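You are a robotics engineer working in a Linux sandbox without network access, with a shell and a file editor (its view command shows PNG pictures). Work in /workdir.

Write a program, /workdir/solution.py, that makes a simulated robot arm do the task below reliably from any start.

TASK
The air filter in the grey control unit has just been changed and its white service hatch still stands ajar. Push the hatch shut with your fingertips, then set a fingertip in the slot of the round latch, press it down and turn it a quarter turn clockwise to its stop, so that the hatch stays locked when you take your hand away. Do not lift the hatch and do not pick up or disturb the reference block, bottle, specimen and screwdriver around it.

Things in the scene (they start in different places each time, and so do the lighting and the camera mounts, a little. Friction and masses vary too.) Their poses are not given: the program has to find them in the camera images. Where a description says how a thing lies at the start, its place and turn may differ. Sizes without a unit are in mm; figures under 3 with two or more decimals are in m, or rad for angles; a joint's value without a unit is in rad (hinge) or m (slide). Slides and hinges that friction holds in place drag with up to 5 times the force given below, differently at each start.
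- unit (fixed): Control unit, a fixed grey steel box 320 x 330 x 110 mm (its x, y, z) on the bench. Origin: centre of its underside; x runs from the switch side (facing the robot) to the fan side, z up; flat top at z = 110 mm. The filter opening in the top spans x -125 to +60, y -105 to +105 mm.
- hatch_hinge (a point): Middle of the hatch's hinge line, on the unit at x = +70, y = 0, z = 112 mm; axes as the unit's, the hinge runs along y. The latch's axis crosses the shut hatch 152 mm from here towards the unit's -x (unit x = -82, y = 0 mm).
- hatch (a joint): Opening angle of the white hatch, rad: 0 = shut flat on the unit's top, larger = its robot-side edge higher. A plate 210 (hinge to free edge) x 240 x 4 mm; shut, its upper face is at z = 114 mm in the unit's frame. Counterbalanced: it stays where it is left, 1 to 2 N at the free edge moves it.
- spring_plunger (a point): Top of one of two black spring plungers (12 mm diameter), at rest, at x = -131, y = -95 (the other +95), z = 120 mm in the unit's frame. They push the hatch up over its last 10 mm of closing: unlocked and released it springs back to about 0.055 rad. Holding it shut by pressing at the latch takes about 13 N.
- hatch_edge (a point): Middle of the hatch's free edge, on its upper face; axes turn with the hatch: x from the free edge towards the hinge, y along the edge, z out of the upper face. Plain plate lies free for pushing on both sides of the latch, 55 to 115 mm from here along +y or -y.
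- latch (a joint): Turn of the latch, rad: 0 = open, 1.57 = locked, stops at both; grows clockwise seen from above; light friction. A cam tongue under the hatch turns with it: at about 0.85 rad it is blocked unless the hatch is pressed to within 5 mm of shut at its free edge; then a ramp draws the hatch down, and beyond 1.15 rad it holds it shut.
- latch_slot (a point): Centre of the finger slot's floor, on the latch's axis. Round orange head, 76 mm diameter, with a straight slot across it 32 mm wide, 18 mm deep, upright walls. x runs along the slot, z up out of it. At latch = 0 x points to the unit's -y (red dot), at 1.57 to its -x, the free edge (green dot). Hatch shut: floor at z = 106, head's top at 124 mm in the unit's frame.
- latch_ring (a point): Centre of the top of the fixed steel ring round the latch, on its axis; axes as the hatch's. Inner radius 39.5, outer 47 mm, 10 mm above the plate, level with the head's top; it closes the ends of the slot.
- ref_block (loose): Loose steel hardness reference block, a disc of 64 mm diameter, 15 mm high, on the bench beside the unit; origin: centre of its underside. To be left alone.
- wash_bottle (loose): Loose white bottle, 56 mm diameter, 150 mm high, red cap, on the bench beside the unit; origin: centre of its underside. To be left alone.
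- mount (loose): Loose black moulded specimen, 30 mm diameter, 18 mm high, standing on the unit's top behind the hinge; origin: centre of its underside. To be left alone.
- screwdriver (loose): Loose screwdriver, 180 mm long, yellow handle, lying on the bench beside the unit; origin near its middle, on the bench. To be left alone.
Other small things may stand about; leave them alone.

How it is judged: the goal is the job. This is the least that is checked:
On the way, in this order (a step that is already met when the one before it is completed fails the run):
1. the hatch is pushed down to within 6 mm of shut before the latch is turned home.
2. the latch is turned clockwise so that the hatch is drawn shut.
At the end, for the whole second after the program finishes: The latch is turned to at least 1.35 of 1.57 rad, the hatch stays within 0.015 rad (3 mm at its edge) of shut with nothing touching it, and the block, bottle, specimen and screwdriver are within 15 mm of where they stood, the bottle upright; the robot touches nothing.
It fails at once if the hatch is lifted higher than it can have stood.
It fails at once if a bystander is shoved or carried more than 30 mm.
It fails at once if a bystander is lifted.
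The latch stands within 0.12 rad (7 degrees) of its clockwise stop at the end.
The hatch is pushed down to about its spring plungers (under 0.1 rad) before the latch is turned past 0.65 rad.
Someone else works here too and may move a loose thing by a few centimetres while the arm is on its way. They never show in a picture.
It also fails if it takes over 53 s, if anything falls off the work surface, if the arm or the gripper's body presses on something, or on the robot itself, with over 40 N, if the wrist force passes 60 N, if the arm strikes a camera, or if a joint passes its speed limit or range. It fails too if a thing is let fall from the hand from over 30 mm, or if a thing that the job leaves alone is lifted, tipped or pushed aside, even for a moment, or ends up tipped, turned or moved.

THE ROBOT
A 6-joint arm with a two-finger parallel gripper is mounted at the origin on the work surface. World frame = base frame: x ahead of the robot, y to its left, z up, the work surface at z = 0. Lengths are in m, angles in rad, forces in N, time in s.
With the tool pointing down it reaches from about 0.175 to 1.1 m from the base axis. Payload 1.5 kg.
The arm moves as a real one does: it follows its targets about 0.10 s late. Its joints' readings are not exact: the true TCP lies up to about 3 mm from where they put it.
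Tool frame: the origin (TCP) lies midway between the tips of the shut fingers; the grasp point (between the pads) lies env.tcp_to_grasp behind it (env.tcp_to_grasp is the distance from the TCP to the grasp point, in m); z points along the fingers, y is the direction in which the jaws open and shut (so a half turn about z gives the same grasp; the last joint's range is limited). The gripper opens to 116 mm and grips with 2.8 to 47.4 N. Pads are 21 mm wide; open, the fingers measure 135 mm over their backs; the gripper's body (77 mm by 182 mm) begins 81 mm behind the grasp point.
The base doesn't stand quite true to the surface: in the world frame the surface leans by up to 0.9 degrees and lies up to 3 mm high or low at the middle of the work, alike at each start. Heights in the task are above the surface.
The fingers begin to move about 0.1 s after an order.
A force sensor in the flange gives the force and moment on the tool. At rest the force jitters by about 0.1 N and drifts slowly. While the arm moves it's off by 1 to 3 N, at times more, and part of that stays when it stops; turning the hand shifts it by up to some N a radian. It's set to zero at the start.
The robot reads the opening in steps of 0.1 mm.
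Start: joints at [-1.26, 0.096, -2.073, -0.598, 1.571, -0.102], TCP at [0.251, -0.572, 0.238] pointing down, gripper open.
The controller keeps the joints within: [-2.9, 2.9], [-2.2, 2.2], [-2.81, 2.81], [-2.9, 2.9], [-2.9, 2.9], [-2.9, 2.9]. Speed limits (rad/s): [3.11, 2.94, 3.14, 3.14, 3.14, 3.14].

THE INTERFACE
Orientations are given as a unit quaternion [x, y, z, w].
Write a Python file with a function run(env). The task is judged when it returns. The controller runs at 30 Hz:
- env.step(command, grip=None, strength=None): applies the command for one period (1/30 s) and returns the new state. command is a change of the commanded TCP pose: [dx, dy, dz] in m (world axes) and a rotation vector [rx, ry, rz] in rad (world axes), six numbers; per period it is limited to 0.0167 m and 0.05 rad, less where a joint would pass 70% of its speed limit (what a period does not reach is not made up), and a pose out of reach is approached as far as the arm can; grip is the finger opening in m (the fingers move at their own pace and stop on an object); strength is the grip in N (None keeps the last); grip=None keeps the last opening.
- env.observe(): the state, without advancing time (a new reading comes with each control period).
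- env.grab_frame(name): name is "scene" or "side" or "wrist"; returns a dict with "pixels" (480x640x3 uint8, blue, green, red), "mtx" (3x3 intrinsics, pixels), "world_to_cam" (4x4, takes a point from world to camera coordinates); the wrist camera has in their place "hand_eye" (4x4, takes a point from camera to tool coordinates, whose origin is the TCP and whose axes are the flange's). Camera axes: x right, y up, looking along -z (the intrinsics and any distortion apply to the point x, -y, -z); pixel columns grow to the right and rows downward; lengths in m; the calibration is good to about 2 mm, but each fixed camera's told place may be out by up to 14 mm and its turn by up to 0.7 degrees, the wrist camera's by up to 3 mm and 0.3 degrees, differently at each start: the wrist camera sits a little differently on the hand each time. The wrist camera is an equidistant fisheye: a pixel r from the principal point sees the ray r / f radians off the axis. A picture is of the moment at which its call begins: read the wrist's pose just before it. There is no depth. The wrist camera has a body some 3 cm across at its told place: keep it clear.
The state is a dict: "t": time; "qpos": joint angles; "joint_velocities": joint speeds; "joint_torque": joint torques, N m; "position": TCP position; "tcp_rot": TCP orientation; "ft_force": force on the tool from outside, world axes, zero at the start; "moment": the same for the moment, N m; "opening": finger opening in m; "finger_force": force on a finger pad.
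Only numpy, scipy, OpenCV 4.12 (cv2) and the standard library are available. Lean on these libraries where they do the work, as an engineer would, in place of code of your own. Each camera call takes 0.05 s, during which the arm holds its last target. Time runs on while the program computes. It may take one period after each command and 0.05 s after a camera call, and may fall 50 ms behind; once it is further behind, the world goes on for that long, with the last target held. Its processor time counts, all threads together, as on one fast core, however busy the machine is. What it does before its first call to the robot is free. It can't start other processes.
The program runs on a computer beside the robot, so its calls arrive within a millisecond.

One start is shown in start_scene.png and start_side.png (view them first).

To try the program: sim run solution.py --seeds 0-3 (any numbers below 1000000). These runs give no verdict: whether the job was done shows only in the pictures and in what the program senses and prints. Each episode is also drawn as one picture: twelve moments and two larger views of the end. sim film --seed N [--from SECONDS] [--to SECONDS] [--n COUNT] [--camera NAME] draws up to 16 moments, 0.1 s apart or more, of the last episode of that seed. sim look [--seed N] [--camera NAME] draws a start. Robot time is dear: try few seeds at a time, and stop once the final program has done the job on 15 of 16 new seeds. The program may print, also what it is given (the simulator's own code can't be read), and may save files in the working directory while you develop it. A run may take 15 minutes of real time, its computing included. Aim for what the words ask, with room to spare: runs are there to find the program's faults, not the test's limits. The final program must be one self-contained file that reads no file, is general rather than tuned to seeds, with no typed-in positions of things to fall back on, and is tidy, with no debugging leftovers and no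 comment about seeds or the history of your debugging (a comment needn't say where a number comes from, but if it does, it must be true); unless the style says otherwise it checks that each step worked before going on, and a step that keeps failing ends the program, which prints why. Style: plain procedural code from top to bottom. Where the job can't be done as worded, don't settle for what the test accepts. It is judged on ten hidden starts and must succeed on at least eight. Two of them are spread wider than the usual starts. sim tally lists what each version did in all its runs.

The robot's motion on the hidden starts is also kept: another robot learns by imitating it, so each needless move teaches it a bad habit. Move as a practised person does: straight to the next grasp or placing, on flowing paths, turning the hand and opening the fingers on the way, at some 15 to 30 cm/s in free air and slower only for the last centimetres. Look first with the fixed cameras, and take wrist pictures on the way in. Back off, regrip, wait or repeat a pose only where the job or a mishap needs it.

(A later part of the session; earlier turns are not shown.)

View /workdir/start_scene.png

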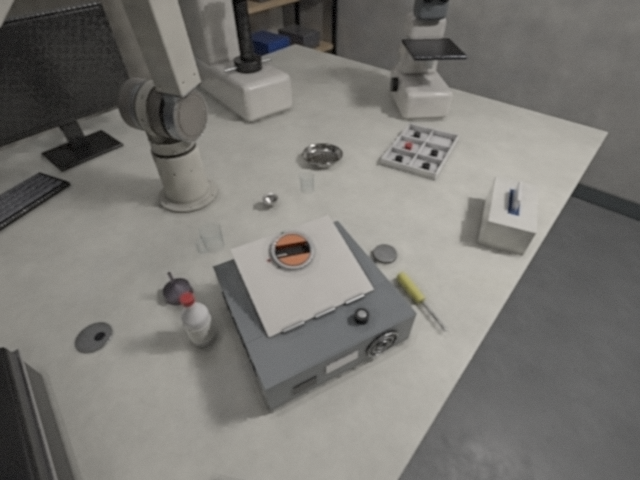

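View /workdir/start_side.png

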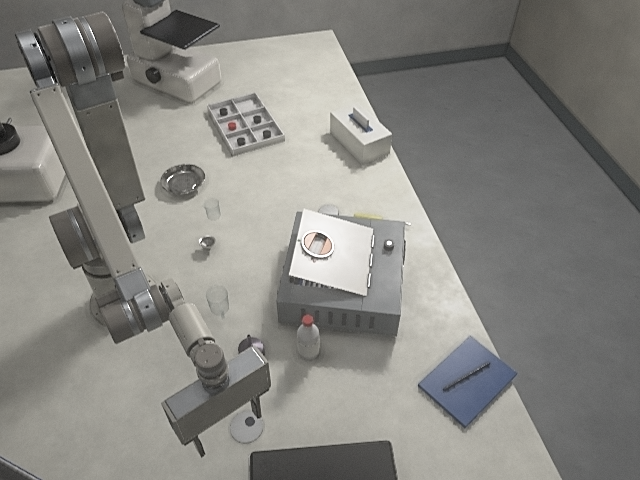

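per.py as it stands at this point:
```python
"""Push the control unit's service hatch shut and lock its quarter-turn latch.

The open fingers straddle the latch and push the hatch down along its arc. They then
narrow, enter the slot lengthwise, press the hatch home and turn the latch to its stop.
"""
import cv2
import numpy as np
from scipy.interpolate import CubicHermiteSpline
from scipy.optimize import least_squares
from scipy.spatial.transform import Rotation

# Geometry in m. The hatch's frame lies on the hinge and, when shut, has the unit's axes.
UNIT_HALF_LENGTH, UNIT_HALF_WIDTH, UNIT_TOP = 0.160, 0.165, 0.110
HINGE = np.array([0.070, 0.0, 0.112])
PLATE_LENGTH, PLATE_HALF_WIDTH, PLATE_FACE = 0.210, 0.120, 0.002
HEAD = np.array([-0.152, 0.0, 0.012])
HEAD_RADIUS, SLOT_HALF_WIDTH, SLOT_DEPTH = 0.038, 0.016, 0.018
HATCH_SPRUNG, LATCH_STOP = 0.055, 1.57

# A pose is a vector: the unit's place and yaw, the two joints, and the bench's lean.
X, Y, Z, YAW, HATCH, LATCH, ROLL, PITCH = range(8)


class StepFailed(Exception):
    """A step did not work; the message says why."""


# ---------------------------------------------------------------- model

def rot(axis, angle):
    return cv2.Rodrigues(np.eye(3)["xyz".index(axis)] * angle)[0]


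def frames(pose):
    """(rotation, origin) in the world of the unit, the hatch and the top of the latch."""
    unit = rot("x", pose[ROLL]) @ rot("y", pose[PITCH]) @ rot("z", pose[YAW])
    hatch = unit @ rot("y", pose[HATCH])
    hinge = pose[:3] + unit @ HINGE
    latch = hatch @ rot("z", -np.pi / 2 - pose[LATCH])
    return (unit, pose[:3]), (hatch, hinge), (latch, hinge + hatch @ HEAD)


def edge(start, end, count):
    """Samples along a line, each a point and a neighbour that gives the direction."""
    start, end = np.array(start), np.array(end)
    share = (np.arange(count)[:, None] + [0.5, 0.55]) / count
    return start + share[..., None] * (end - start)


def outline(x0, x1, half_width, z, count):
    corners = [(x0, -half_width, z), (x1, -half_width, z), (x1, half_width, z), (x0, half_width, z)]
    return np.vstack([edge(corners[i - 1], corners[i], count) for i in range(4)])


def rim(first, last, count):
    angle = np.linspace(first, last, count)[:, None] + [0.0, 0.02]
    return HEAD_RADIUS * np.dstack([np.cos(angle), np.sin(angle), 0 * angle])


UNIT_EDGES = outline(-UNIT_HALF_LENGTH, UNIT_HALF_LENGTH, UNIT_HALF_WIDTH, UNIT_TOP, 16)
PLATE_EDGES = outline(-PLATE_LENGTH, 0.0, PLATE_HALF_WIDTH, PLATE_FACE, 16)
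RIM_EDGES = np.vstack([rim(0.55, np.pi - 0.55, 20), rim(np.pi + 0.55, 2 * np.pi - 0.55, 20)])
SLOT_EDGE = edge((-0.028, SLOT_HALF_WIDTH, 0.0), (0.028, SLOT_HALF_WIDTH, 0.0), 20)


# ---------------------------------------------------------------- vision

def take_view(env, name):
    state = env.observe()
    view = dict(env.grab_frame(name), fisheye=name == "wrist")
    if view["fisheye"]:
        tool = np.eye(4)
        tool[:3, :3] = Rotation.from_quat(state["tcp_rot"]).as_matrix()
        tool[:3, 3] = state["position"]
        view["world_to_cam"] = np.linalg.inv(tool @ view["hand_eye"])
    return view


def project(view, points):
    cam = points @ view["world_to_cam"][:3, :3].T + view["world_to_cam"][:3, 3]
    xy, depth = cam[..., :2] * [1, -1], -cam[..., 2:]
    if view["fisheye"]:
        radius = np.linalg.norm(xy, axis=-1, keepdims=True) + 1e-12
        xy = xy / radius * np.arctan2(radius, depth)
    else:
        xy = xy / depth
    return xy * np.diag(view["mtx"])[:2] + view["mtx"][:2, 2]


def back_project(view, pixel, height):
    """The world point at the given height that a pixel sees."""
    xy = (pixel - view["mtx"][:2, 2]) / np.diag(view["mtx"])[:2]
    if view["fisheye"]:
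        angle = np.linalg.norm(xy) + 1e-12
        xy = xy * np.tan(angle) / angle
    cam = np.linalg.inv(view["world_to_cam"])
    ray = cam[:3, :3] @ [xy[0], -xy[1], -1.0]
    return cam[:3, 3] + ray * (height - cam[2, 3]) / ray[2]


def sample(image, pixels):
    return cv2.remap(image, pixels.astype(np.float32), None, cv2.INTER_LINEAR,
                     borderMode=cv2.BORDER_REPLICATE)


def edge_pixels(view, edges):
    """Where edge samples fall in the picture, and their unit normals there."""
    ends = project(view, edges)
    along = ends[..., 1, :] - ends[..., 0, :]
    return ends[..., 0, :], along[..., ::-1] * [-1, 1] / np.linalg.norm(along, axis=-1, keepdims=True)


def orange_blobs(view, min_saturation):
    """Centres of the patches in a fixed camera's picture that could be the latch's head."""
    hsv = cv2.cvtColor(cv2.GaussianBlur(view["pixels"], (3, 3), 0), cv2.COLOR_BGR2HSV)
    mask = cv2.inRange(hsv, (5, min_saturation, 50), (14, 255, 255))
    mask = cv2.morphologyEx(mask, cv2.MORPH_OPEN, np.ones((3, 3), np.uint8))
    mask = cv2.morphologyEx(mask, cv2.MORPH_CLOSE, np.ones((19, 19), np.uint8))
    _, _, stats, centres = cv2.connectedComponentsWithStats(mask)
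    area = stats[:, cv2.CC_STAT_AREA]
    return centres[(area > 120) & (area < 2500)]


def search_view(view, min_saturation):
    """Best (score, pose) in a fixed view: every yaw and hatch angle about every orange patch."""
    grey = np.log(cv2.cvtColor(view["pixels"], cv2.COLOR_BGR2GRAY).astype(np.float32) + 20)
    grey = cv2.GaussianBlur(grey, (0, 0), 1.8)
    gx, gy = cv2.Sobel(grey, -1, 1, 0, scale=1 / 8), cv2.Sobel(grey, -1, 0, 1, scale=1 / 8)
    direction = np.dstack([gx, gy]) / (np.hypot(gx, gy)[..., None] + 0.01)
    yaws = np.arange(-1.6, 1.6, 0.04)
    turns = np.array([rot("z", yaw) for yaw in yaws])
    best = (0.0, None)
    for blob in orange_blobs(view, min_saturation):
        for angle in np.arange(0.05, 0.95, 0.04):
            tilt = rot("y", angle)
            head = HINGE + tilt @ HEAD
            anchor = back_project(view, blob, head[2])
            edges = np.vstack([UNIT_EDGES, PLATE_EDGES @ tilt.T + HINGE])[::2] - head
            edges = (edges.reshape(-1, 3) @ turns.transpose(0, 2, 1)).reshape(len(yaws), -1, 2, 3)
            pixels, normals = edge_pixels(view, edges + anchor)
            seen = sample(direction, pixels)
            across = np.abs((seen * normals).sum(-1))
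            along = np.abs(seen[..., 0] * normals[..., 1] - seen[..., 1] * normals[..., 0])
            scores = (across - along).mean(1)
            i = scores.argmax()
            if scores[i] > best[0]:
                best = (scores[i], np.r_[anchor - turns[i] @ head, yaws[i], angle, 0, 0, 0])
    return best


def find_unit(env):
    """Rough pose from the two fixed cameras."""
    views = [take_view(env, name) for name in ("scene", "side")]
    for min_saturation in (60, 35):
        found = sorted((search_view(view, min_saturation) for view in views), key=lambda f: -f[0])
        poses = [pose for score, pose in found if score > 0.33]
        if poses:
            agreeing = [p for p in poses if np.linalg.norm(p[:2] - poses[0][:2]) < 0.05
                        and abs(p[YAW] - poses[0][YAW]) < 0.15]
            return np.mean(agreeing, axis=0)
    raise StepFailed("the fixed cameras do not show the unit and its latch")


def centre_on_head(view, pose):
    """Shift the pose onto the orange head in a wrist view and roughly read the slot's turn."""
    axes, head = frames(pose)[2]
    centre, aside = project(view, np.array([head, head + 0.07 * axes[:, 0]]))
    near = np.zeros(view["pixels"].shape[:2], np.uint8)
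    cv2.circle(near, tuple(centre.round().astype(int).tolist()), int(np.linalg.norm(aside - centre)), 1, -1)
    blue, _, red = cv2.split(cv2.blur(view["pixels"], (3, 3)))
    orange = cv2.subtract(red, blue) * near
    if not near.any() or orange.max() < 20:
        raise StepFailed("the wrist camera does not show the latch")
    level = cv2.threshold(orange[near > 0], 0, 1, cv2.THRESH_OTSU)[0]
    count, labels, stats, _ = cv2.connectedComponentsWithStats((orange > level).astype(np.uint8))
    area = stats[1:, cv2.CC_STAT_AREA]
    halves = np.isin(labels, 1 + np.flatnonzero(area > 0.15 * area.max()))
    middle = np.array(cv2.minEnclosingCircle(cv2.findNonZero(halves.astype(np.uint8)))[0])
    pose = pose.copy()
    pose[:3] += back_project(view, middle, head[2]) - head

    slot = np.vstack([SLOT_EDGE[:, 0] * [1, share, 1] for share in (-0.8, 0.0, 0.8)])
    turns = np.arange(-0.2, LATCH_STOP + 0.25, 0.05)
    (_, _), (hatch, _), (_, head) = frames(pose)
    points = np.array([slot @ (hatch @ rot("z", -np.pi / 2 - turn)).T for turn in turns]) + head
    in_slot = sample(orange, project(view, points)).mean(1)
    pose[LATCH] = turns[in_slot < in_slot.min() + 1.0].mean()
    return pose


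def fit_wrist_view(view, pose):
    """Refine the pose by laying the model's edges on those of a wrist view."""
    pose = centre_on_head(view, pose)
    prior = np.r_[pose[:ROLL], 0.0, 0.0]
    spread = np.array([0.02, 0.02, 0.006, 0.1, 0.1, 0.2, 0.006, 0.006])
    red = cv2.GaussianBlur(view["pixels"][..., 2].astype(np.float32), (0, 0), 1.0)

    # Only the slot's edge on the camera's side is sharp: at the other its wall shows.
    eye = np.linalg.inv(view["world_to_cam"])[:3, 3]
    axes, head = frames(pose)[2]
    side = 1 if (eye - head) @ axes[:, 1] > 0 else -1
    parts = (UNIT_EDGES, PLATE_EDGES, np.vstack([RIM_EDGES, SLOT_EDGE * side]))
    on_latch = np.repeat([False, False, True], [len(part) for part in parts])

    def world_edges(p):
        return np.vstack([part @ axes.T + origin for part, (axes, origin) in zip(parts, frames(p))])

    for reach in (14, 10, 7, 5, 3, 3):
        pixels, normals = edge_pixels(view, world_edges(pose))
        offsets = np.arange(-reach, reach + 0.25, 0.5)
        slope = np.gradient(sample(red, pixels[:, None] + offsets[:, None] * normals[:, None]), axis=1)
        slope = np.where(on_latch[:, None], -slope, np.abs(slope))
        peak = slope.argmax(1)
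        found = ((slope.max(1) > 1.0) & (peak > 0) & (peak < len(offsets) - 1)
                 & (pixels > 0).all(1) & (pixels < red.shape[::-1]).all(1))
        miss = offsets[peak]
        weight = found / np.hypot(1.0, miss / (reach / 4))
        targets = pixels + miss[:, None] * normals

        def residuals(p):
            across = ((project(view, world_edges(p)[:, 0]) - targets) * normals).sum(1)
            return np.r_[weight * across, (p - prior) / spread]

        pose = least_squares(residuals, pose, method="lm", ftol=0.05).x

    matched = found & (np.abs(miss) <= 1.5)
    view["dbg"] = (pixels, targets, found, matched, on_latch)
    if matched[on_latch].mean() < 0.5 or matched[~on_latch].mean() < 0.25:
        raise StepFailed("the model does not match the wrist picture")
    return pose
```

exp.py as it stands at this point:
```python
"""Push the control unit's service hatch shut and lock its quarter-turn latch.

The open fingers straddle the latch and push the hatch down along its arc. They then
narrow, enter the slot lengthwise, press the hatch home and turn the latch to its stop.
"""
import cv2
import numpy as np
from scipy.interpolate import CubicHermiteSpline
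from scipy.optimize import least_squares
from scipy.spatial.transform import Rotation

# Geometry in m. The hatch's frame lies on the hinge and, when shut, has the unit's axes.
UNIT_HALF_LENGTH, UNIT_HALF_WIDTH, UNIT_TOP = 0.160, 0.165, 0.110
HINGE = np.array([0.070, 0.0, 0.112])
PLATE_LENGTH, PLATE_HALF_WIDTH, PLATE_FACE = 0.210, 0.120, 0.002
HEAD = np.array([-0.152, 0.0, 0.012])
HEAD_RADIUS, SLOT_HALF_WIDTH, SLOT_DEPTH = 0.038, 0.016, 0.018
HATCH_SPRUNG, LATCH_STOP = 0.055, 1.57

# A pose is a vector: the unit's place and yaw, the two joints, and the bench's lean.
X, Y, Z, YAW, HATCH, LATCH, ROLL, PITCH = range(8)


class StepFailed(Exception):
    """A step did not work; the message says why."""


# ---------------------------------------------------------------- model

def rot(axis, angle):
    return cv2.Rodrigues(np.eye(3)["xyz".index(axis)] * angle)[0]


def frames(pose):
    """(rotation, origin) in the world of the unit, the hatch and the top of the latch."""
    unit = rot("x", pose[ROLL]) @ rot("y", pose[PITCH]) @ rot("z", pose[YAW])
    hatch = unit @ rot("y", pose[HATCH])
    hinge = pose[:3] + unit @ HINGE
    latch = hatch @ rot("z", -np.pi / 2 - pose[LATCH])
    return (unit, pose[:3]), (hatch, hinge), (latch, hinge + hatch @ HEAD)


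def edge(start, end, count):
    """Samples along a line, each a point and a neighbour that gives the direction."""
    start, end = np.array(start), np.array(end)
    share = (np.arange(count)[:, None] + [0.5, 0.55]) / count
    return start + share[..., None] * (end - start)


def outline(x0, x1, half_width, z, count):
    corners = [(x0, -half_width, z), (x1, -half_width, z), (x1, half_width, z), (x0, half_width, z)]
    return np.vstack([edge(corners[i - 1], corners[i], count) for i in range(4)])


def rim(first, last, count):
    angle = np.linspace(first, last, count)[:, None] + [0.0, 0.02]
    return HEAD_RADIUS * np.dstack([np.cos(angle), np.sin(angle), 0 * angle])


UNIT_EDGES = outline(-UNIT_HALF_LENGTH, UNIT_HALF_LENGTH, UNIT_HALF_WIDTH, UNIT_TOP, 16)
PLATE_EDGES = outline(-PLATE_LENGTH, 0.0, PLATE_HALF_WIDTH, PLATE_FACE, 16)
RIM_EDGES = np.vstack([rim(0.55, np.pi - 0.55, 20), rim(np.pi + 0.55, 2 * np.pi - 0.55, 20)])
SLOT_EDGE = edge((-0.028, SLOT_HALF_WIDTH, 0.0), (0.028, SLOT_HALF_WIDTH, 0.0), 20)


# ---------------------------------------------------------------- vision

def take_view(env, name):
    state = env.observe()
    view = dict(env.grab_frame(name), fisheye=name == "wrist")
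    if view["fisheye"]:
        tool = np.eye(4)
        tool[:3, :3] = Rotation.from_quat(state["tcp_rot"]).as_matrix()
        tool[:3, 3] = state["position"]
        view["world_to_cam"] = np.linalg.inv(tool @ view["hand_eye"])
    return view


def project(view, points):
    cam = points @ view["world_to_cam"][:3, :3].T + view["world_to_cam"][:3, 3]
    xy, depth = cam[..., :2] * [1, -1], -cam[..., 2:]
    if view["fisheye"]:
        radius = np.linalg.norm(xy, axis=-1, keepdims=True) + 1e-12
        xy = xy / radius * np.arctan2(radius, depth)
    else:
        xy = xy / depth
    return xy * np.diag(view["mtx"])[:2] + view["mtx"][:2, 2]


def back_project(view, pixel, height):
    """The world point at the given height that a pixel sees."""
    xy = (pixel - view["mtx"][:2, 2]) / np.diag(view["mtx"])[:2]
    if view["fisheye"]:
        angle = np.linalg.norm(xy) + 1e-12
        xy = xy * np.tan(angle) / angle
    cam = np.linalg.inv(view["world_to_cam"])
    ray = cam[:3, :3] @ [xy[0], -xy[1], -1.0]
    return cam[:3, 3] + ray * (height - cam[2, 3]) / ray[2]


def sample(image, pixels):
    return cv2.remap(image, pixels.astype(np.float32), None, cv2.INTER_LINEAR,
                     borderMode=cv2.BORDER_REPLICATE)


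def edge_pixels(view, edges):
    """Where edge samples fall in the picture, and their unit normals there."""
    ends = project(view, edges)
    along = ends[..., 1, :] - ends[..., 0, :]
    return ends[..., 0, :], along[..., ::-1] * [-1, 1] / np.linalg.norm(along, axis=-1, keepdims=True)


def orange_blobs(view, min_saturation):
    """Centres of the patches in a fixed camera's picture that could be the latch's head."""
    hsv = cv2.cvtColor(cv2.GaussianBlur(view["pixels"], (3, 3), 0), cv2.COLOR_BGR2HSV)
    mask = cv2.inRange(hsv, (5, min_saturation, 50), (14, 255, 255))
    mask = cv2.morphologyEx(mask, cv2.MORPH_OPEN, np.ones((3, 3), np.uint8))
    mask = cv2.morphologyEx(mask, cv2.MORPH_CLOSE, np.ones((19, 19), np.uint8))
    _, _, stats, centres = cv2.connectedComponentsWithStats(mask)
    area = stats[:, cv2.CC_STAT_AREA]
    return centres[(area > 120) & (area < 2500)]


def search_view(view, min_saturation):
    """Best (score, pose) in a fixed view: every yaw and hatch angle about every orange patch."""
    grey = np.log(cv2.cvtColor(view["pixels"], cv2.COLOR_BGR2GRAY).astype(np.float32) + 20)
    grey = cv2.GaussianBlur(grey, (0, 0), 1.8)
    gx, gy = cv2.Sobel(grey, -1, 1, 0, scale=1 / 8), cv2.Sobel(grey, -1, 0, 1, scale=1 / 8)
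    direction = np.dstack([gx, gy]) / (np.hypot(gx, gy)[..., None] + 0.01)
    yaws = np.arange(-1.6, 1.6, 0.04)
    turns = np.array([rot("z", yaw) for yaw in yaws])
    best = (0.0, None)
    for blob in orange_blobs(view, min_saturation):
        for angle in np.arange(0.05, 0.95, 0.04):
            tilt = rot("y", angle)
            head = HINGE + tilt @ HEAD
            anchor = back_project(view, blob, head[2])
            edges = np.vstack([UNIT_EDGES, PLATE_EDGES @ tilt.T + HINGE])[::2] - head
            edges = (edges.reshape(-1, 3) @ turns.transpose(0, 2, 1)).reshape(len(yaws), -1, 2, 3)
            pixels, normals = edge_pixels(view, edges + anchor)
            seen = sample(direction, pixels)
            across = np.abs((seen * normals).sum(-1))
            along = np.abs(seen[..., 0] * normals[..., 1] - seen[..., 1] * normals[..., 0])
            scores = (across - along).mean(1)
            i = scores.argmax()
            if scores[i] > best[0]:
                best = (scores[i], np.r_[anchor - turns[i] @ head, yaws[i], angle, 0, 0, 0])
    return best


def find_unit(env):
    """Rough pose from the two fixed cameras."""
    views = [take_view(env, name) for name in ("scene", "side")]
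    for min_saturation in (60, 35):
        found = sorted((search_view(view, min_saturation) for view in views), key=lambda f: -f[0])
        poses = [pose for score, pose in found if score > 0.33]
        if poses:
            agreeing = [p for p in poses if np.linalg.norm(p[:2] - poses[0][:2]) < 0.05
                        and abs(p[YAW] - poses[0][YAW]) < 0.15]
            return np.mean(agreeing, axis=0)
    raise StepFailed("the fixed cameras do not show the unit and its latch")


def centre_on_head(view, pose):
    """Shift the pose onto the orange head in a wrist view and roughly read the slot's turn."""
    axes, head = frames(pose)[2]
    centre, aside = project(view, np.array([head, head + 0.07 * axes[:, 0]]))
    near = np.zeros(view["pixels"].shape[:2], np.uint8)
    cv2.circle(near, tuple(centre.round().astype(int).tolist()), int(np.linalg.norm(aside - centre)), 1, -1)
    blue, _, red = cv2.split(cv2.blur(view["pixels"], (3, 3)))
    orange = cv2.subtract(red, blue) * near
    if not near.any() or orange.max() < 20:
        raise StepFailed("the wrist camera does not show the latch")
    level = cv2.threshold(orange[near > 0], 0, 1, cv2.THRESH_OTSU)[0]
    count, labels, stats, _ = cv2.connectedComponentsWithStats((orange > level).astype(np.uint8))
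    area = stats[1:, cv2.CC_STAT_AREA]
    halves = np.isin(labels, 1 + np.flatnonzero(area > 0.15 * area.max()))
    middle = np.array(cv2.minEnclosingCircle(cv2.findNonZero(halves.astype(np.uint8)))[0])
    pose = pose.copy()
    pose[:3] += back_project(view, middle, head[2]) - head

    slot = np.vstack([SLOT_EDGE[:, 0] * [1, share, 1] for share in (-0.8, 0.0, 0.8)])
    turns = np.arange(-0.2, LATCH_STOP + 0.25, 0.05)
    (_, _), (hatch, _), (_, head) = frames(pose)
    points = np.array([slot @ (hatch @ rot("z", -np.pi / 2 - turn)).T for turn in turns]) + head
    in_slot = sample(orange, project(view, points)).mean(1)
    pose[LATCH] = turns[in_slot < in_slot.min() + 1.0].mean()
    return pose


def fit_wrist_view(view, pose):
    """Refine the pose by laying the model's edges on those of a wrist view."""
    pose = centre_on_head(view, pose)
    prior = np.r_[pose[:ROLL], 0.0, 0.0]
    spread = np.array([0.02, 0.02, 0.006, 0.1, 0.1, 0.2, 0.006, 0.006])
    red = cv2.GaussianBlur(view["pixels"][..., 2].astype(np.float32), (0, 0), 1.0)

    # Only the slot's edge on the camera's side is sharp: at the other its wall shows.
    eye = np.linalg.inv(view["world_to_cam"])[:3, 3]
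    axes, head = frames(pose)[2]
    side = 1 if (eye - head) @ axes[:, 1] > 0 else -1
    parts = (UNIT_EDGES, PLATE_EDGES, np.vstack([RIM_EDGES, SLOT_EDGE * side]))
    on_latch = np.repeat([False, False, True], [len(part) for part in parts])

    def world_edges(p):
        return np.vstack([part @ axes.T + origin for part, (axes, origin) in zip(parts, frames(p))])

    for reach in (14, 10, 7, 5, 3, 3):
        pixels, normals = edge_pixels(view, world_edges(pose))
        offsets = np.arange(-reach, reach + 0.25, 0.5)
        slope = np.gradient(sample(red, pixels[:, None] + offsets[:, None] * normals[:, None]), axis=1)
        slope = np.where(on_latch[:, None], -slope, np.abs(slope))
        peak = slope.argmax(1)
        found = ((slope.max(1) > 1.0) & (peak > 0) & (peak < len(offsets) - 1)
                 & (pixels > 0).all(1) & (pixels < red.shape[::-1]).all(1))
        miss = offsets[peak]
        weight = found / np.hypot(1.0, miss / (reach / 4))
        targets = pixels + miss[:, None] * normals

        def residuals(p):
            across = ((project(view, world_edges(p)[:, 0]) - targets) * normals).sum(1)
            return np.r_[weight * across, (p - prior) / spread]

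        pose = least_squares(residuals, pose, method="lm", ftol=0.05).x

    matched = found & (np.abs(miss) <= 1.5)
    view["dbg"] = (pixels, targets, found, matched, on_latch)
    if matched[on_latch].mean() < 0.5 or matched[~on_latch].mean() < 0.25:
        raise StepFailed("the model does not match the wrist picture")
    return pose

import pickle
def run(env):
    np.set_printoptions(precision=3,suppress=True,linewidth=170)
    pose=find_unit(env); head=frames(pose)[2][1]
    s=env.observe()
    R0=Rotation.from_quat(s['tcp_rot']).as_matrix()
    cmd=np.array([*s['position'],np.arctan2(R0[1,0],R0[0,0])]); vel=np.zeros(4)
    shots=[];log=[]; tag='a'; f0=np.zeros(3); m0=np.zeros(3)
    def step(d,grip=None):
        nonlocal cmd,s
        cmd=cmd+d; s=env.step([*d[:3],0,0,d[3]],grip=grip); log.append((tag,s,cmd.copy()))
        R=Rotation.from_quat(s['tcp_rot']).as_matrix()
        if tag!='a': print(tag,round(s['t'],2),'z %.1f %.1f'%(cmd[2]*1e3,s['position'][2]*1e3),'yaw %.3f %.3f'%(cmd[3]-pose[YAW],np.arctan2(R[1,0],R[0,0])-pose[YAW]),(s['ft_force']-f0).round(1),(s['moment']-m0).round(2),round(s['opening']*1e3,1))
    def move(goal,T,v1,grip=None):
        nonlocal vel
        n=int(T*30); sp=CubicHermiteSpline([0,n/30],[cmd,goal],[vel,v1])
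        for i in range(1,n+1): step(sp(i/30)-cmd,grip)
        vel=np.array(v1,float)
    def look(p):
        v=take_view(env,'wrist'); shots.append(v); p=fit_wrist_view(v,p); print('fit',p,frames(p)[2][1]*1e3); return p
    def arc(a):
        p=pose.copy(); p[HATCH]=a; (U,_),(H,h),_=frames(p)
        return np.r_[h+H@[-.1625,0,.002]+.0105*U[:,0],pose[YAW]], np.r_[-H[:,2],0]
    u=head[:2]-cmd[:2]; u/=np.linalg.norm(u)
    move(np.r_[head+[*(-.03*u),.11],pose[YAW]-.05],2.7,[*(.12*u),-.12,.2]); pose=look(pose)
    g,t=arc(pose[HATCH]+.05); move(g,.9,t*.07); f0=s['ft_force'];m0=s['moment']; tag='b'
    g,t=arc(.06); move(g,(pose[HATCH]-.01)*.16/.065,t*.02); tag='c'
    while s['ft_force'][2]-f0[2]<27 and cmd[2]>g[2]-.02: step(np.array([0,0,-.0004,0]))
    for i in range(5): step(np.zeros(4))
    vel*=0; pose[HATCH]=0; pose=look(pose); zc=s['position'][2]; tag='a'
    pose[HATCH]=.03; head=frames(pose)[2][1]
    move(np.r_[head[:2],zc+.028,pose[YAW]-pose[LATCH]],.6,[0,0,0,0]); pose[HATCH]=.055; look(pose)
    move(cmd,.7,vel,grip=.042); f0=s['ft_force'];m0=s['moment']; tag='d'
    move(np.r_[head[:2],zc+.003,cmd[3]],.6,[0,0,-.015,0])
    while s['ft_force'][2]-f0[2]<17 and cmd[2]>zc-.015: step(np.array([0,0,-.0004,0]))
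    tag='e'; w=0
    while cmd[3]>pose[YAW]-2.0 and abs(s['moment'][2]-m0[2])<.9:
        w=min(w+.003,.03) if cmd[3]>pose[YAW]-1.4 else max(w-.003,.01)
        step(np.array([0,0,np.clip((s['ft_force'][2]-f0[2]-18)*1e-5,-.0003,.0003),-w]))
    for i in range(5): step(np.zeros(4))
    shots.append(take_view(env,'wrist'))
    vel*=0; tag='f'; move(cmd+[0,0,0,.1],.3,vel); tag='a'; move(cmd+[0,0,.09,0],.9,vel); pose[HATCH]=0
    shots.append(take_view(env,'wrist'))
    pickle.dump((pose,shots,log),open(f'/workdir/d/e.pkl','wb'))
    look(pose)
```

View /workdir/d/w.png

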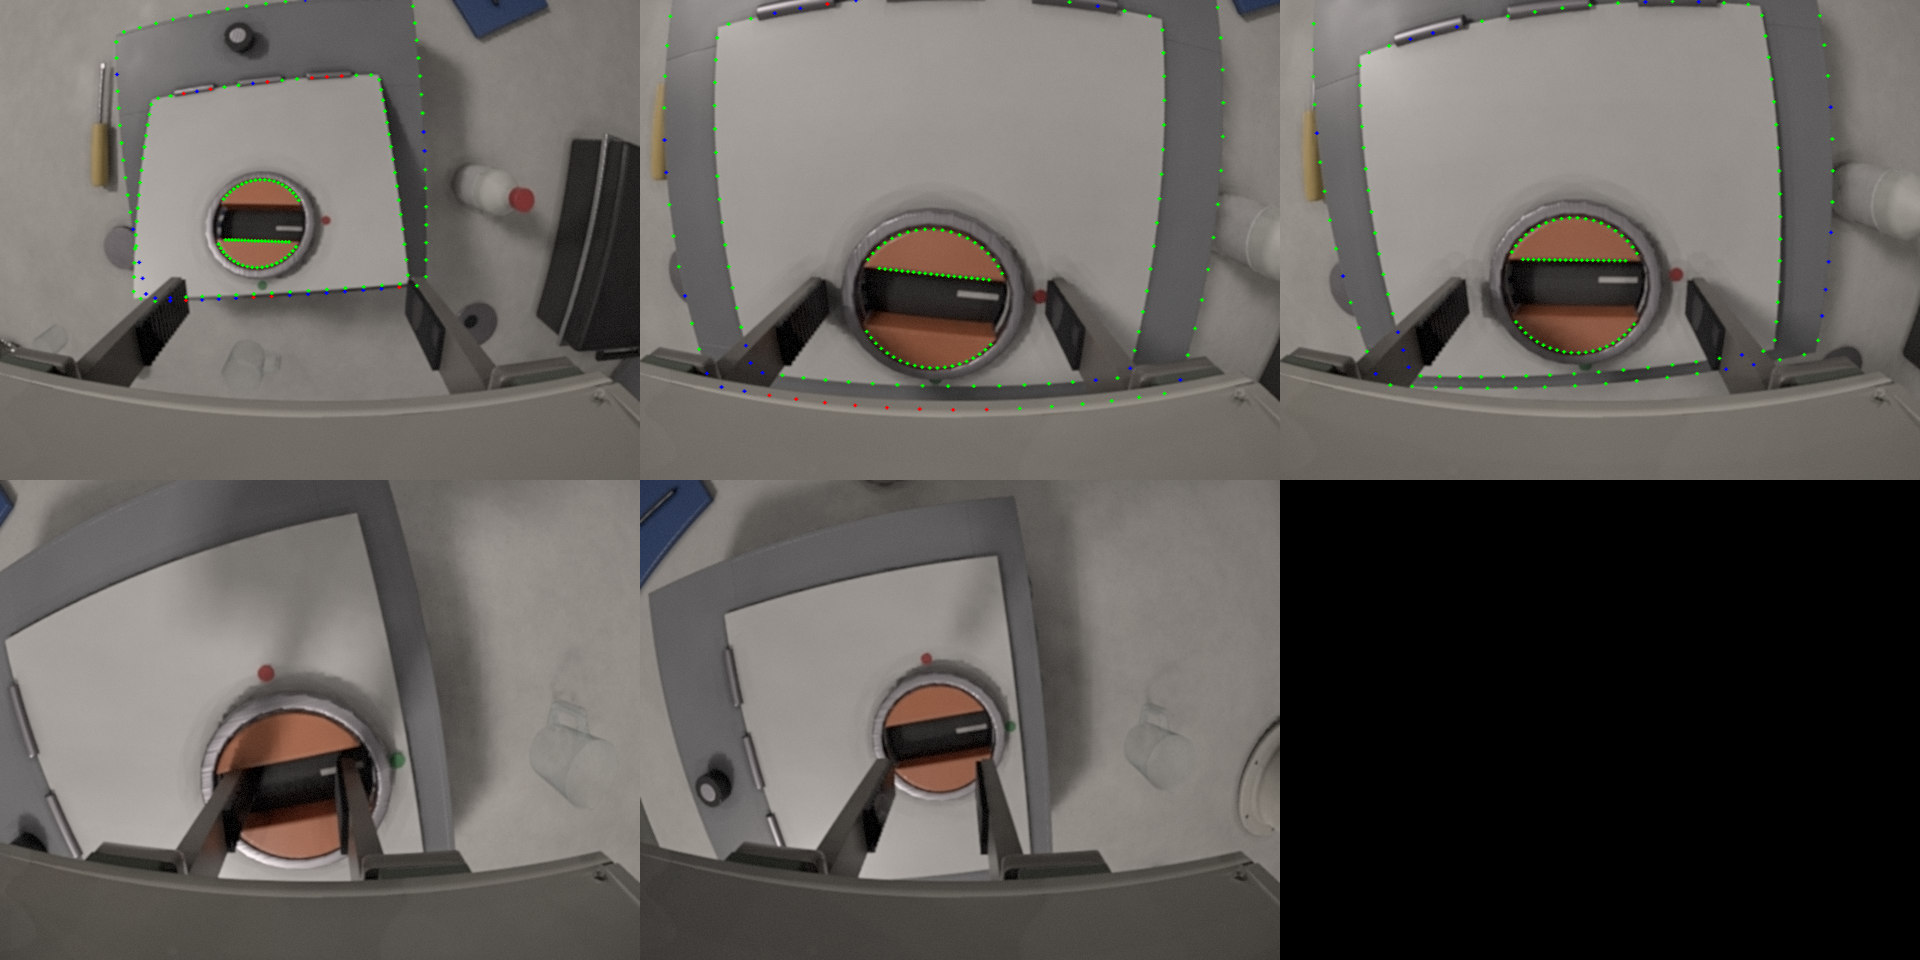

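```bash
cd /workdir; python3 - <<'E'
s=open('per.py').read()
s=s.replace('    view["dbg"] = (pixels, targets, found, matched, on_latch)\n','')
s=s.replace("HATCH_SPRUNG, LATCH_STOP = 0.055, 1.57\n","""HATCH_SPRUNG, LATCH_STOP = 0.055, 1.57
PAD_HALF_WIDTH = 0.0105

RATE = 30
SLOT_OPENING = 0.042  # the fingers' backs stay well inside the ring
SEAT_FORCE = 17.0  # N: the plungers' push and some to spare, without the hinge's drag
FORCE_LIMIT = 35.0
STOP_TORQUE = 0.55  # N m above the latch's drag
TURN_PLAY = 0.33  # rad: the most that the hand turns beyond the latch's stop
WRIST_RANGE = 2.85
STILL = np.zeros(4)
""")
s=s.replace("import cv2\n","from types import SimpleNamespace\n\nimport cv2\n",1)
s+='''

# ---------------------------------------------------------------- motion
# The tool always points down, so a hand pose or velocity is (x, y, z, yaw).

def tool_yaw(state, near=0.0):
    axis = Rotation.from_quat(state["tcp_rot"]).as_matrix()[:, 0]
    return near + (np.arctan2(axis[1], axis[0]) - near + np.pi) % (2 * np.pi) - np.pi


def start_arm(env):
    state = env.observe()
    return SimpleNamespace(env=env, state=state, target=np.r_[state["position"], tool_yaw(state)],
                           velocity=STILL, half_turn=0.0, readings=[], zero=np.zeros(4))


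def step(arm, velocity, grip=None):
    change = np.asarray(velocity) / RATE
    arm.state = arm.env.step([*change[:3], 0.0, 0.0, change[3]], grip=grip)
    arm.target, arm.velocity = arm.target + change, change * RATE
    arm.readings.append(np.r_[arm.state["ft_force"], arm.state["moment"][2]])


def tare(arm):
    arm.zero = np.mean(arm.readings[-6:], axis=0)


def load(arm, count=1):
    """Force on the tool and moment about the vertical: the median of the last readings."""
    return np.median(arm.readings[-count:], axis=0) - arm.zero


def height(arm):
    return arm.state["position"][2]


def path(arm, goal, speed, end_velocity=STILL):
    """Velocities, one per period, that flow from the present motion to the goal."""
    change = goal - arm.target
    count = int(RATE * max(np.linalg.norm(change[:3]) / speed, abs(change[3]) / 0.9, 0.3))
    curve = CubicHermiteSpline([0, count / RATE], [arm.target, goal], [arm.velocity, end_velocity])
    return np.diff(curve(np.arange(count + 1) / RATE), axis=0) * RATE


def move(arm, goal, speed, end_velocity=STILL, max_push=np.inf):
    """Follow a path to the goal; False if cut short by an upward force over max_push."""
    for velocity in path(arm, goal, speed, end_velocity):
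        step(arm, velocity)
        if load(arm)[2] > max_push:
            arm.velocity = STILL
            return False
    return True


def give_way(arm):
    """Level velocity that relieves side forces on the fingertips."""
    side = load(arm)[:2]
    return 3e-4 * (side - np.clip(side, -2.0, 2.0))


def press(arm, force, lowest):
    """Press down through the plungers' travel, ever slower, until the hatch meets its seat."""
    while arm.target[2] > lowest:
        push = load(arm)[2]
        stiff = arm.readings[-1][2] - arm.readings[-4][2] > 2.0
        if push > FORCE_LIMIT or (push > force and stiff):
            arm.velocity = STILL
            return True
        step(arm, [*give_way(arm), -np.clip(1.8e-3 * (force - 2.0 - push), 0.004, 0.022), 0.0])
    return False


def look(arm, pose):
    """Refine the pose from a wrist picture; if it is of no use, come to rest and take another."""
    for _ in range(2):
        try:
            return fit_wrist_view(take_view(arm.env, "wrist"), pose)
        except StepFailed:
            move(arm, arm.target + 0.1 * arm.velocity, 0.1)
    return fit_wrist_view(take_view(arm.env, "wrist"), pose)


# ---------------------------------------------------------------- the job

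def with_hatch(pose, angle):
    pose = pose.copy()
    pose[HATCH] = angle
    return pose


def approach(arm, pose):
    """Sweep in above the latch, jaws along the hinge, and look on the way down."""
    head = frames(pose)[2][1]
    swing = np.arctan2(head[1], head[0]) - np.arctan2(arm.target[1], arm.target[0])
    wrist = arm.state["qpos"][5] + swing - (pose[YAW] - arm.target[3])
    if wrist + LATCH_STOP + TURN_PLAY > WRIST_RANGE:
        arm.half_turn = np.pi
    heading = (head - arm.target[:3])[:2]
    heading /= np.linalg.norm(heading)
    above = head + [*(-0.03 * heading), 0.11]
    move(arm, np.r_[above, pose[YAW] + arm.half_turn - 0.05], 0.23, [*(0.12 * heading), -0.12, 0.2])
    return look(arm, pose)


def on_plate(arm, pose, angle):
    """Hand pose with the tips on the plate either side of the latch, and the way to push."""
    (unit, _), (hatch, hinge), _ = frames(with_hatch(pose, angle))
    contact = hinge + hatch @ [HEAD[0] - PAD_HALF_WIDTH, 0.0, PLATE_FACE]
    return np.r_[contact + PAD_HALF_WIDTH * unit[:, 0], pose[YAW] + arm.half_turn], np.r_[-hatch[:, 2], 0.0]


def push_shut(arm, pose):
    """Push the hatch along its arc onto its seat. Returns the force that seats it."""
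    goal, way = on_plate(arm, pose, pose[HATCH] + 0.07)
    move(arm, goal, 0.125, 0.07 * way)
    tare(arm)
    goal, way = on_plate(arm, pose, HATCH_SPRUNG)
    first = len(arm.readings)
    if not move(arm, goal, 0.07, 0.022 * way, max_push=25.0):
        raise StepFailed("the hatch resists before it reaches its plungers")
    force = SEAT_FORCE + np.clip(load(arm, (len(arm.readings) - first) * 2 // 3)[2], 0.0, 12.0)
    seat = on_plate(arm, pose, 0.0)[0][2]
    if not press(arm, force, seat - 0.014) or abs(height(arm) - seat) > 0.008:
        raise StepFailed("the hatch did not come to rest on its seat")
    return force


def over_slot(arm, pose, z, shift=0.0):
    """Hand pose on the latch's axis with the jaws along the slot, shifted across it."""
    axes, head = frames(with_hatch(pose, pose[HATCH] / 2))[2]
    return np.r_[head[:2] + shift * axes[:2, 1], z, pose[YAW] + arm.half_turn - pose[LATCH]]


def hop_over_ring(arm, pose, seat):
    """Rise from the plate, narrowing the fingers once they clear the ring, and look at the slot."""
    pose = with_hatch(pose, HATCH_SPRUNG)
    for velocity in path(arm, over_slot(arm, pose, seat + 0.032), 0.06):
        step(arm, velocity, grip=SLOT_OPENING if height(arm) > seat + 0.013 else None)
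    step(arm, STILL, grip=SLOT_OPENING)
    pose = look(arm, pose)
    if pose[HATCH] > 0.1:
        raise StepFailed("the hatch did not stay down on its plungers")
    return pose


def enter_slot(arm, pose, seat, force, shift):
    """Set the fingertips on the slot's floor and press the hatch home; True if they got there."""
    floor = seat + HEAD[2] - SLOT_DEPTH - PLATE_FACE
    sprung = -HEAD[0] * max(pose[HATCH], 0.0)
    for _ in range(RATE):
        if arm.state["opening"] < SLOT_OPENING + 0.035:
            break
        step(arm, STILL, grip=SLOT_OPENING)
    else:
        raise StepFailed("the fingers do not close")
    tare(arm)
    if arm.target[2] > seat + 0.05:
        move(arm, over_slot(arm, pose, seat + 0.032, shift), 0.1, [0, 0, -0.04, 0])
    goal = over_slot(arm, pose, floor + sprung + 0.002, shift)
    if not move(arm, goal, 0.042, [0, 0, -0.022, 0], max_push=5.0) and height(arm) > floor + 0.013:
        return False
    return press(arm, force, floor - 0.008) and abs(height(arm) - floor) < 0.004


def turn_latch(arm, pose, force):
    """Turn clockwise, pressing, until the slot's walls stop the fingers."""
    open_yaw = pose[YAW] + arm.half_turn
    first, speed, drag = len(arm.readings), 0.0, 0.3
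    while open_yaw - arm.target[3] < LATCH_STOP + TURN_PLAY and arm.state["qpos"][5] < WRIST_RANGE:
        now = load(arm)
        if now[3] > drag + STOP_TORQUE or np.linalg.norm(now[:3]) > FORCE_LIMIT + 10.0:
            break
        to_go = LATCH_STOP - (open_yaw - arm.target[3])
        if to_go > 0.15 and len(arm.readings) > first + 10:
            drag = max(drag, load(arm, 10)[3])
        speed = min(speed + 0.12, np.clip(0.45 + 2.5 * to_go, 0.3, 1.1))
        step(arm, [*give_way(arm), 3e-4 * (now[2] - force), -speed])

    # Let go of the wind-up only: turning back any further would drag the latch open.
    wind_up = tool_yaw(arm.state, arm.target[3]) - arm.target[3]
    step(arm, [0.0, 0.0, 0.01, min(wind_up, 0.045) * RATE])
    arm.velocity = np.array([0.0, 0.0, 0.01, 0.0])


def lock_latch(arm, pose, seat, force):
    """Turn the latch, lift the hand away and check; a new try enters a little to one side."""
    for shift in (0.0, 0.003, -0.003, 0.0):
        if enter_slot(arm, pose, seat, force, shift):
            turn_latch(arm, pose, force)
            pose = with_hatch(pose, 0.0)
            trouble = "the latch did not turn to its stop"
        else:
            trouble = "the fingertips did not reach the slot's floor"
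        move(arm, np.r_[arm.target[:2], seat + 0.09, arm.target[3]], 0.11)
        pose = look(arm, pose)
        if pose[LATCH] > LATCH_STOP - 0.07 and pose[HATCH] < HATCH_SPRUNG / 2:
            return pose
        print(f"Not locked: {trouble}.")
    raise StepFailed(trouble)


def run(env):
    arm = start_arm(env)
    try:
        pose = approach(arm, find_unit(env))
        force = push_shut(arm, pose)
        seat = height(arm)
        pose = hop_over_ring(arm, pose, seat)
        pose = lock_latch(arm, pose, seat, force)
        print(f"Locked: latch at {pose[LATCH]:.2f} rad, hatch at {pose[HATCH]:.3f} rad.")
    except StepFailed as failure:
        if arm.readings:
            move(arm, arm.target + [0.0, 0.0, 0.06, 0.0], 0.1)
        print(f"Stopped: {failure}.")
'''
open('solution.py','w').write(s)
E
cat > mkdbg.py <<'E'
import sys
s=open('solution.py').read()
s=s.replace('    if matched[on_latch]','    view["dbg"] = (pixels, targets, found, matched, on_latch)\n    if matched[on_latch]')
for a in sys.argv[1:]:
    x,y=a.split('=>'); assert x in s,x; s=s.replace(x,y)
s+='''
import pickle,sys as _s
_run,_step,_fit=run,step,fit_wrist_view
LOG,VIEWS=[],[]
def step(arm,v,grip=None):
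    _step(arm,v,grip); f=_s._getframe(1); n=f.f_code.co_name
    if n in('move','press'): n=f.f_back.f_code.co_name+'.'+n
    LOG.append((n,arm.state,arm.target,arm.readings[-1]-arm.zero))
def fit_wrist_view(v,p):
    VIEWS.append(v); q=_fit(v,p); m,ol=v['dbg'][3:]
    print('fit',q.round(3),(frames(q)[2][1]*1e3).round(1),m[ol].mean().round(2),m[~ol].mean().round(2)); return q
def run(env):
    np.set_printoptions(suppress=True,linewidth=170)
    tag=int(abs(env.grab_frame('scene')['world_to_cam'][0,3])*1e6)
    _run(env)
    ph={}
    for n,s,t,l in LOG: ph.setdefault(n,[]).append([s['t'],np.linalg.norm(l[:2]),l[2],l[3],s['qpos'][5],s['position'][2]*1e3])
    for n,a in ph.items():
        a=np.array(a)
        if n[:4]!='appr': print('  %-22s t %.1f-%.1f side %.0f fz %.0f (med %.1f) mz %.2f (med %.2f) q6 %.2f z %.1f'%(n,a[0,0],a[-1,0],a[:,1].max(),a[:,2].max(),np.median(a[:,2]),a[:,3].max(),np.median(a[:,3]),a[-1,4],a[-1,5]))
    print('tag',tag); pickle.dump((LOG,VIEWS),open(f'/workdir/d/r{tag}.pkl','wb'))
'''
open('dbg.py','w').write(s)
E
cat > show.py <<'E'
import pickle,sys,numpy as np
from solution import tool_yaw
np.set_printoptions(suppress=True,linewidth=170)
L,V=pickle.load(open(f'd/r{sys.argv[1]}.pkl','rb'))
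for n,s,t,l in L[::int(sys.argv[4]) if len(sys.argv)>4 else 1]:
    if float(sys.argv[2])<s['t']<float(sys.argv[3]): print(n,'%.2f'%s['t'],'z %.1f'%(s['position'][2]*1e3),((s['position']-t[:3])*1e3).round(1),'yaw %.3f %.3f'%(t[3],tool_yaw(s,t[3])),l[:3].round(1),'%.2f'%l[3],'%.0f'%(s['opening']*1e3))
E
python3 mkdbg.py; sim run dbg.py --seeds 0,1,4,7
```

```text
seed 0: stopped at 12.39 s: the force at the wrist passed 60 N (12.39 s)
  peaks (forces smoothed over 0.04 s; joint_speed as a share of its limit): {'wrist_N': 64.7, 'joint_speed': 0.35}
  printed:
    fit [ 0.598 -0.035  0.005 -0.499  0.249  0.232  0.01  -0.009] [531.1  -1.1 165.5] 1.0 0.75
    fit [ 0.598 -0.035  0.004 -0.5    0.053  0.239  0.008 -0.013] [525.4   2.5 135.1] 1.0 0.67
seed 1: ran (12.83 s)
  peaks (forces smoothed over 0.04 s; joint_speed as a share of its limit): {'wrist_N': 54.41, 'joint_speed': 0.35}
  printed:
    fit [ 0.566  0.026  0.004  0.607  0.294  0.17   0.004 -0.007] [505.3 -15.9 170.9] 1.0 0.73
    fit [ 0.567  0.026  0.003  0.607  0.052  0.167  0.005 -0.009] [498.6 -20.6 134.3] 1.0 0.68
    fit [ 0.569  0.028  0.005  0.607 -0.006  1.572  0.003 -0.006] [500.4 -19.5 127.2] 1.0 0.77
    Locked: latch at 1.57 rad, hatch at -0.006 rad.
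      push_shut.move         t 2.7-4.2 side 6 fz 4 (med 0.2) mz 0.11 (med 0.07) q6 -0.78 z 129.7
      push_shut.press        t 4.3-5.5 side 10 fz 18 (med 12.4) mz 0.25 (med -0.24) q6 -0.78 z 115.4
      hop_over_ring          t 5.6-6.1 side 14 fz 20 (med 3.2) mz 0.93 (med 0.23) q6 -0.62 z 140.9
      enter_slot             t 6.2-6.4 side 1 fz 1 (med -0.6) mz 0.01 (med -0.00) q6 -0.61 z 146.2
      enter_slot.move        t 6.5-7.1 side 2 fz 2 (med 0.5) mz 0.02 (med -0.00) q6 -0.61 z 121.3
      enter_slot.press       t 7.2-8.3 side 8 fz 18 (med 12.2) mz 0.02 (med -0.11) q6 -0.61 z 107.3
      turn_latch             t 8.4-10.6 side 11 fz 24 (med 20.0) mz 0.87 (med 0.16) q6 0.98 z 107.5
      lock_latch.move        t 10.6-11.5 side 46 fz 14 (med 0.3) mz 0.92 (med -0.07) q6 0.97 z 197.4
    tag 442700
seed 4: ran (13.55 s, 0.05 s of it while the program computed)
  peaks (forces smoothed over 0.04 s; joint_speed as a share of its limit): {'wrist_N': 29.23, 'joint_speed': 0.35}
  printed:
    fit [ 0.666 -0.     0.002 -0.333  0.482  0.235  0.007 -0.011] [607.6  17.7 194.2] 0.98 0.77
    fit [ 0.666 -0.     0.001 -0.333  0.051  0.227  0.009 -0.01 ] [587.8  24.9 132.4] 1.0 0.59
    fit [ 0.665 -0.     0.001 -0.332 -0.004  1.575 -0.003 -0.005] [586.6  26.7 124.2] 0.95 0.66
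    Locked: latch at 1.58 rad, hatch at -0.004 rad.
      push_shut.move         t 3.1-5.1 side 4 fz 3 (med 0.5) mz 0.04 (med 0.01) q6 0.27 z 127.1
      push_shut.press        t 5.2-6.2 side 11 fz 18 (med 12.5) mz 0.65 (med 0.51) q6 0.27 z 116.8
      hop_over_ring          t 6.2-6.8 side 19 fz 22 (med 5.7) mz 1.15 (med 0.27) q6 0.49 z 141.0
      enter_slot             t 6.9-7.1 side 1 fz 0 (med -0.2) mz 0.01 (med -0.00) q6 0.50 z 147.2
      enter_slot.move        t 7.2-7.8 side 1 fz 1 (med 0.3) mz 0.01 (med -0.01) q6 0.49 z 123.0
      enter_slot.press       t 7.9-9.0 side 10 fz 18 (med 11.5) mz 0.23 (med 0.15) q6 0.49 z 108.4
      turn_latch             t 9.1-11.3 side 14 fz 27 (med 18.7) mz 1.29 (med 0.25) q6 2.06 z 108.5
      lock_latch.move        t 11.3-12.2 side 24 fz 12 (med -0.1) mz 1.39 (med -0.01) q6 2.05 z 198.8
    tag 412564
seed 7: ran (14.23 s)
  peaks (forces smoothed over 0.04 s; joint_speed as a share of its limit): {'wrist_N': 45.95, 'joint_speed': 0.35}
  printed:
    fit [ 0.627  0.049  0.004 -0.695  0.271  0.218  0.004 -0.012] [568.4  95.7 167.6] 1.0 0.77
    fit [ 0.627  0.05   0.004 -0.694  0.051  0.215  0.005 -0.008] [563.3 100.8 135.8] 1.0 0.62
    fit [ 0.628  0.049  0.003 -0.696  0.009  1.573  0.001 -0.01 ] [563.9 101.7 128.2] 0.93 0.72
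    Locked: latch at 1.57 rad, hatch at 0.009 rad.
      push_shut.move         t 3.3-4.8 side 2 fz 5 (med 0.4) mz 0.03 (med -0.00) q6 0.76 z 129.9
      push_shut.press        t 4.8-6.9 side 14 fz 30 (med 17.8) mz 0.43 (med 0.38) q6 0.76 z 116.0
      hop_over_ring          t 7.0-7.6 side 12 fz 31 (med 6.9) mz 1.59 (med 0.09) q6 0.97 z 140.8
      enter_slot             t 7.7-7.9 side 1 fz 0 (med -0.1) mz -0.00 (med -0.01) q6 0.98 z 146.5
      enter_slot.move        t 7.9-8.6 side 2 fz 1 (med 0.3) mz 0.02 (med 0.00) q6 0.98 z 122.2
      enter_slot.press       t 8.6-9.7 side 11 fz 18 (med 11.2) mz 0.12 (med 0.08) q6 0.97 z 108.6
      turn_latch             t 9.7-12.0 side 11 fz 26 (med 19.3) mz 1.39 (med 0.12) q6 2.55 z 108.6
      lock_latch.move        t 12.0-12.9 side 36 fz 13 (med -0.1) mz 1.44 (med 0.02) q6 2.54 z 198.1
    tag 439658
seed 0 drawn, picture: /workdir/pics/film_21_0.png
seed 1 drawn, picture: /workdir/pics/film_21_1.png
seed 4 drawn, picture: /workdir/pics/film_21_4.png
seed 7 drawn, picture: /workdir/pics/film_21_7.png
4 run
```

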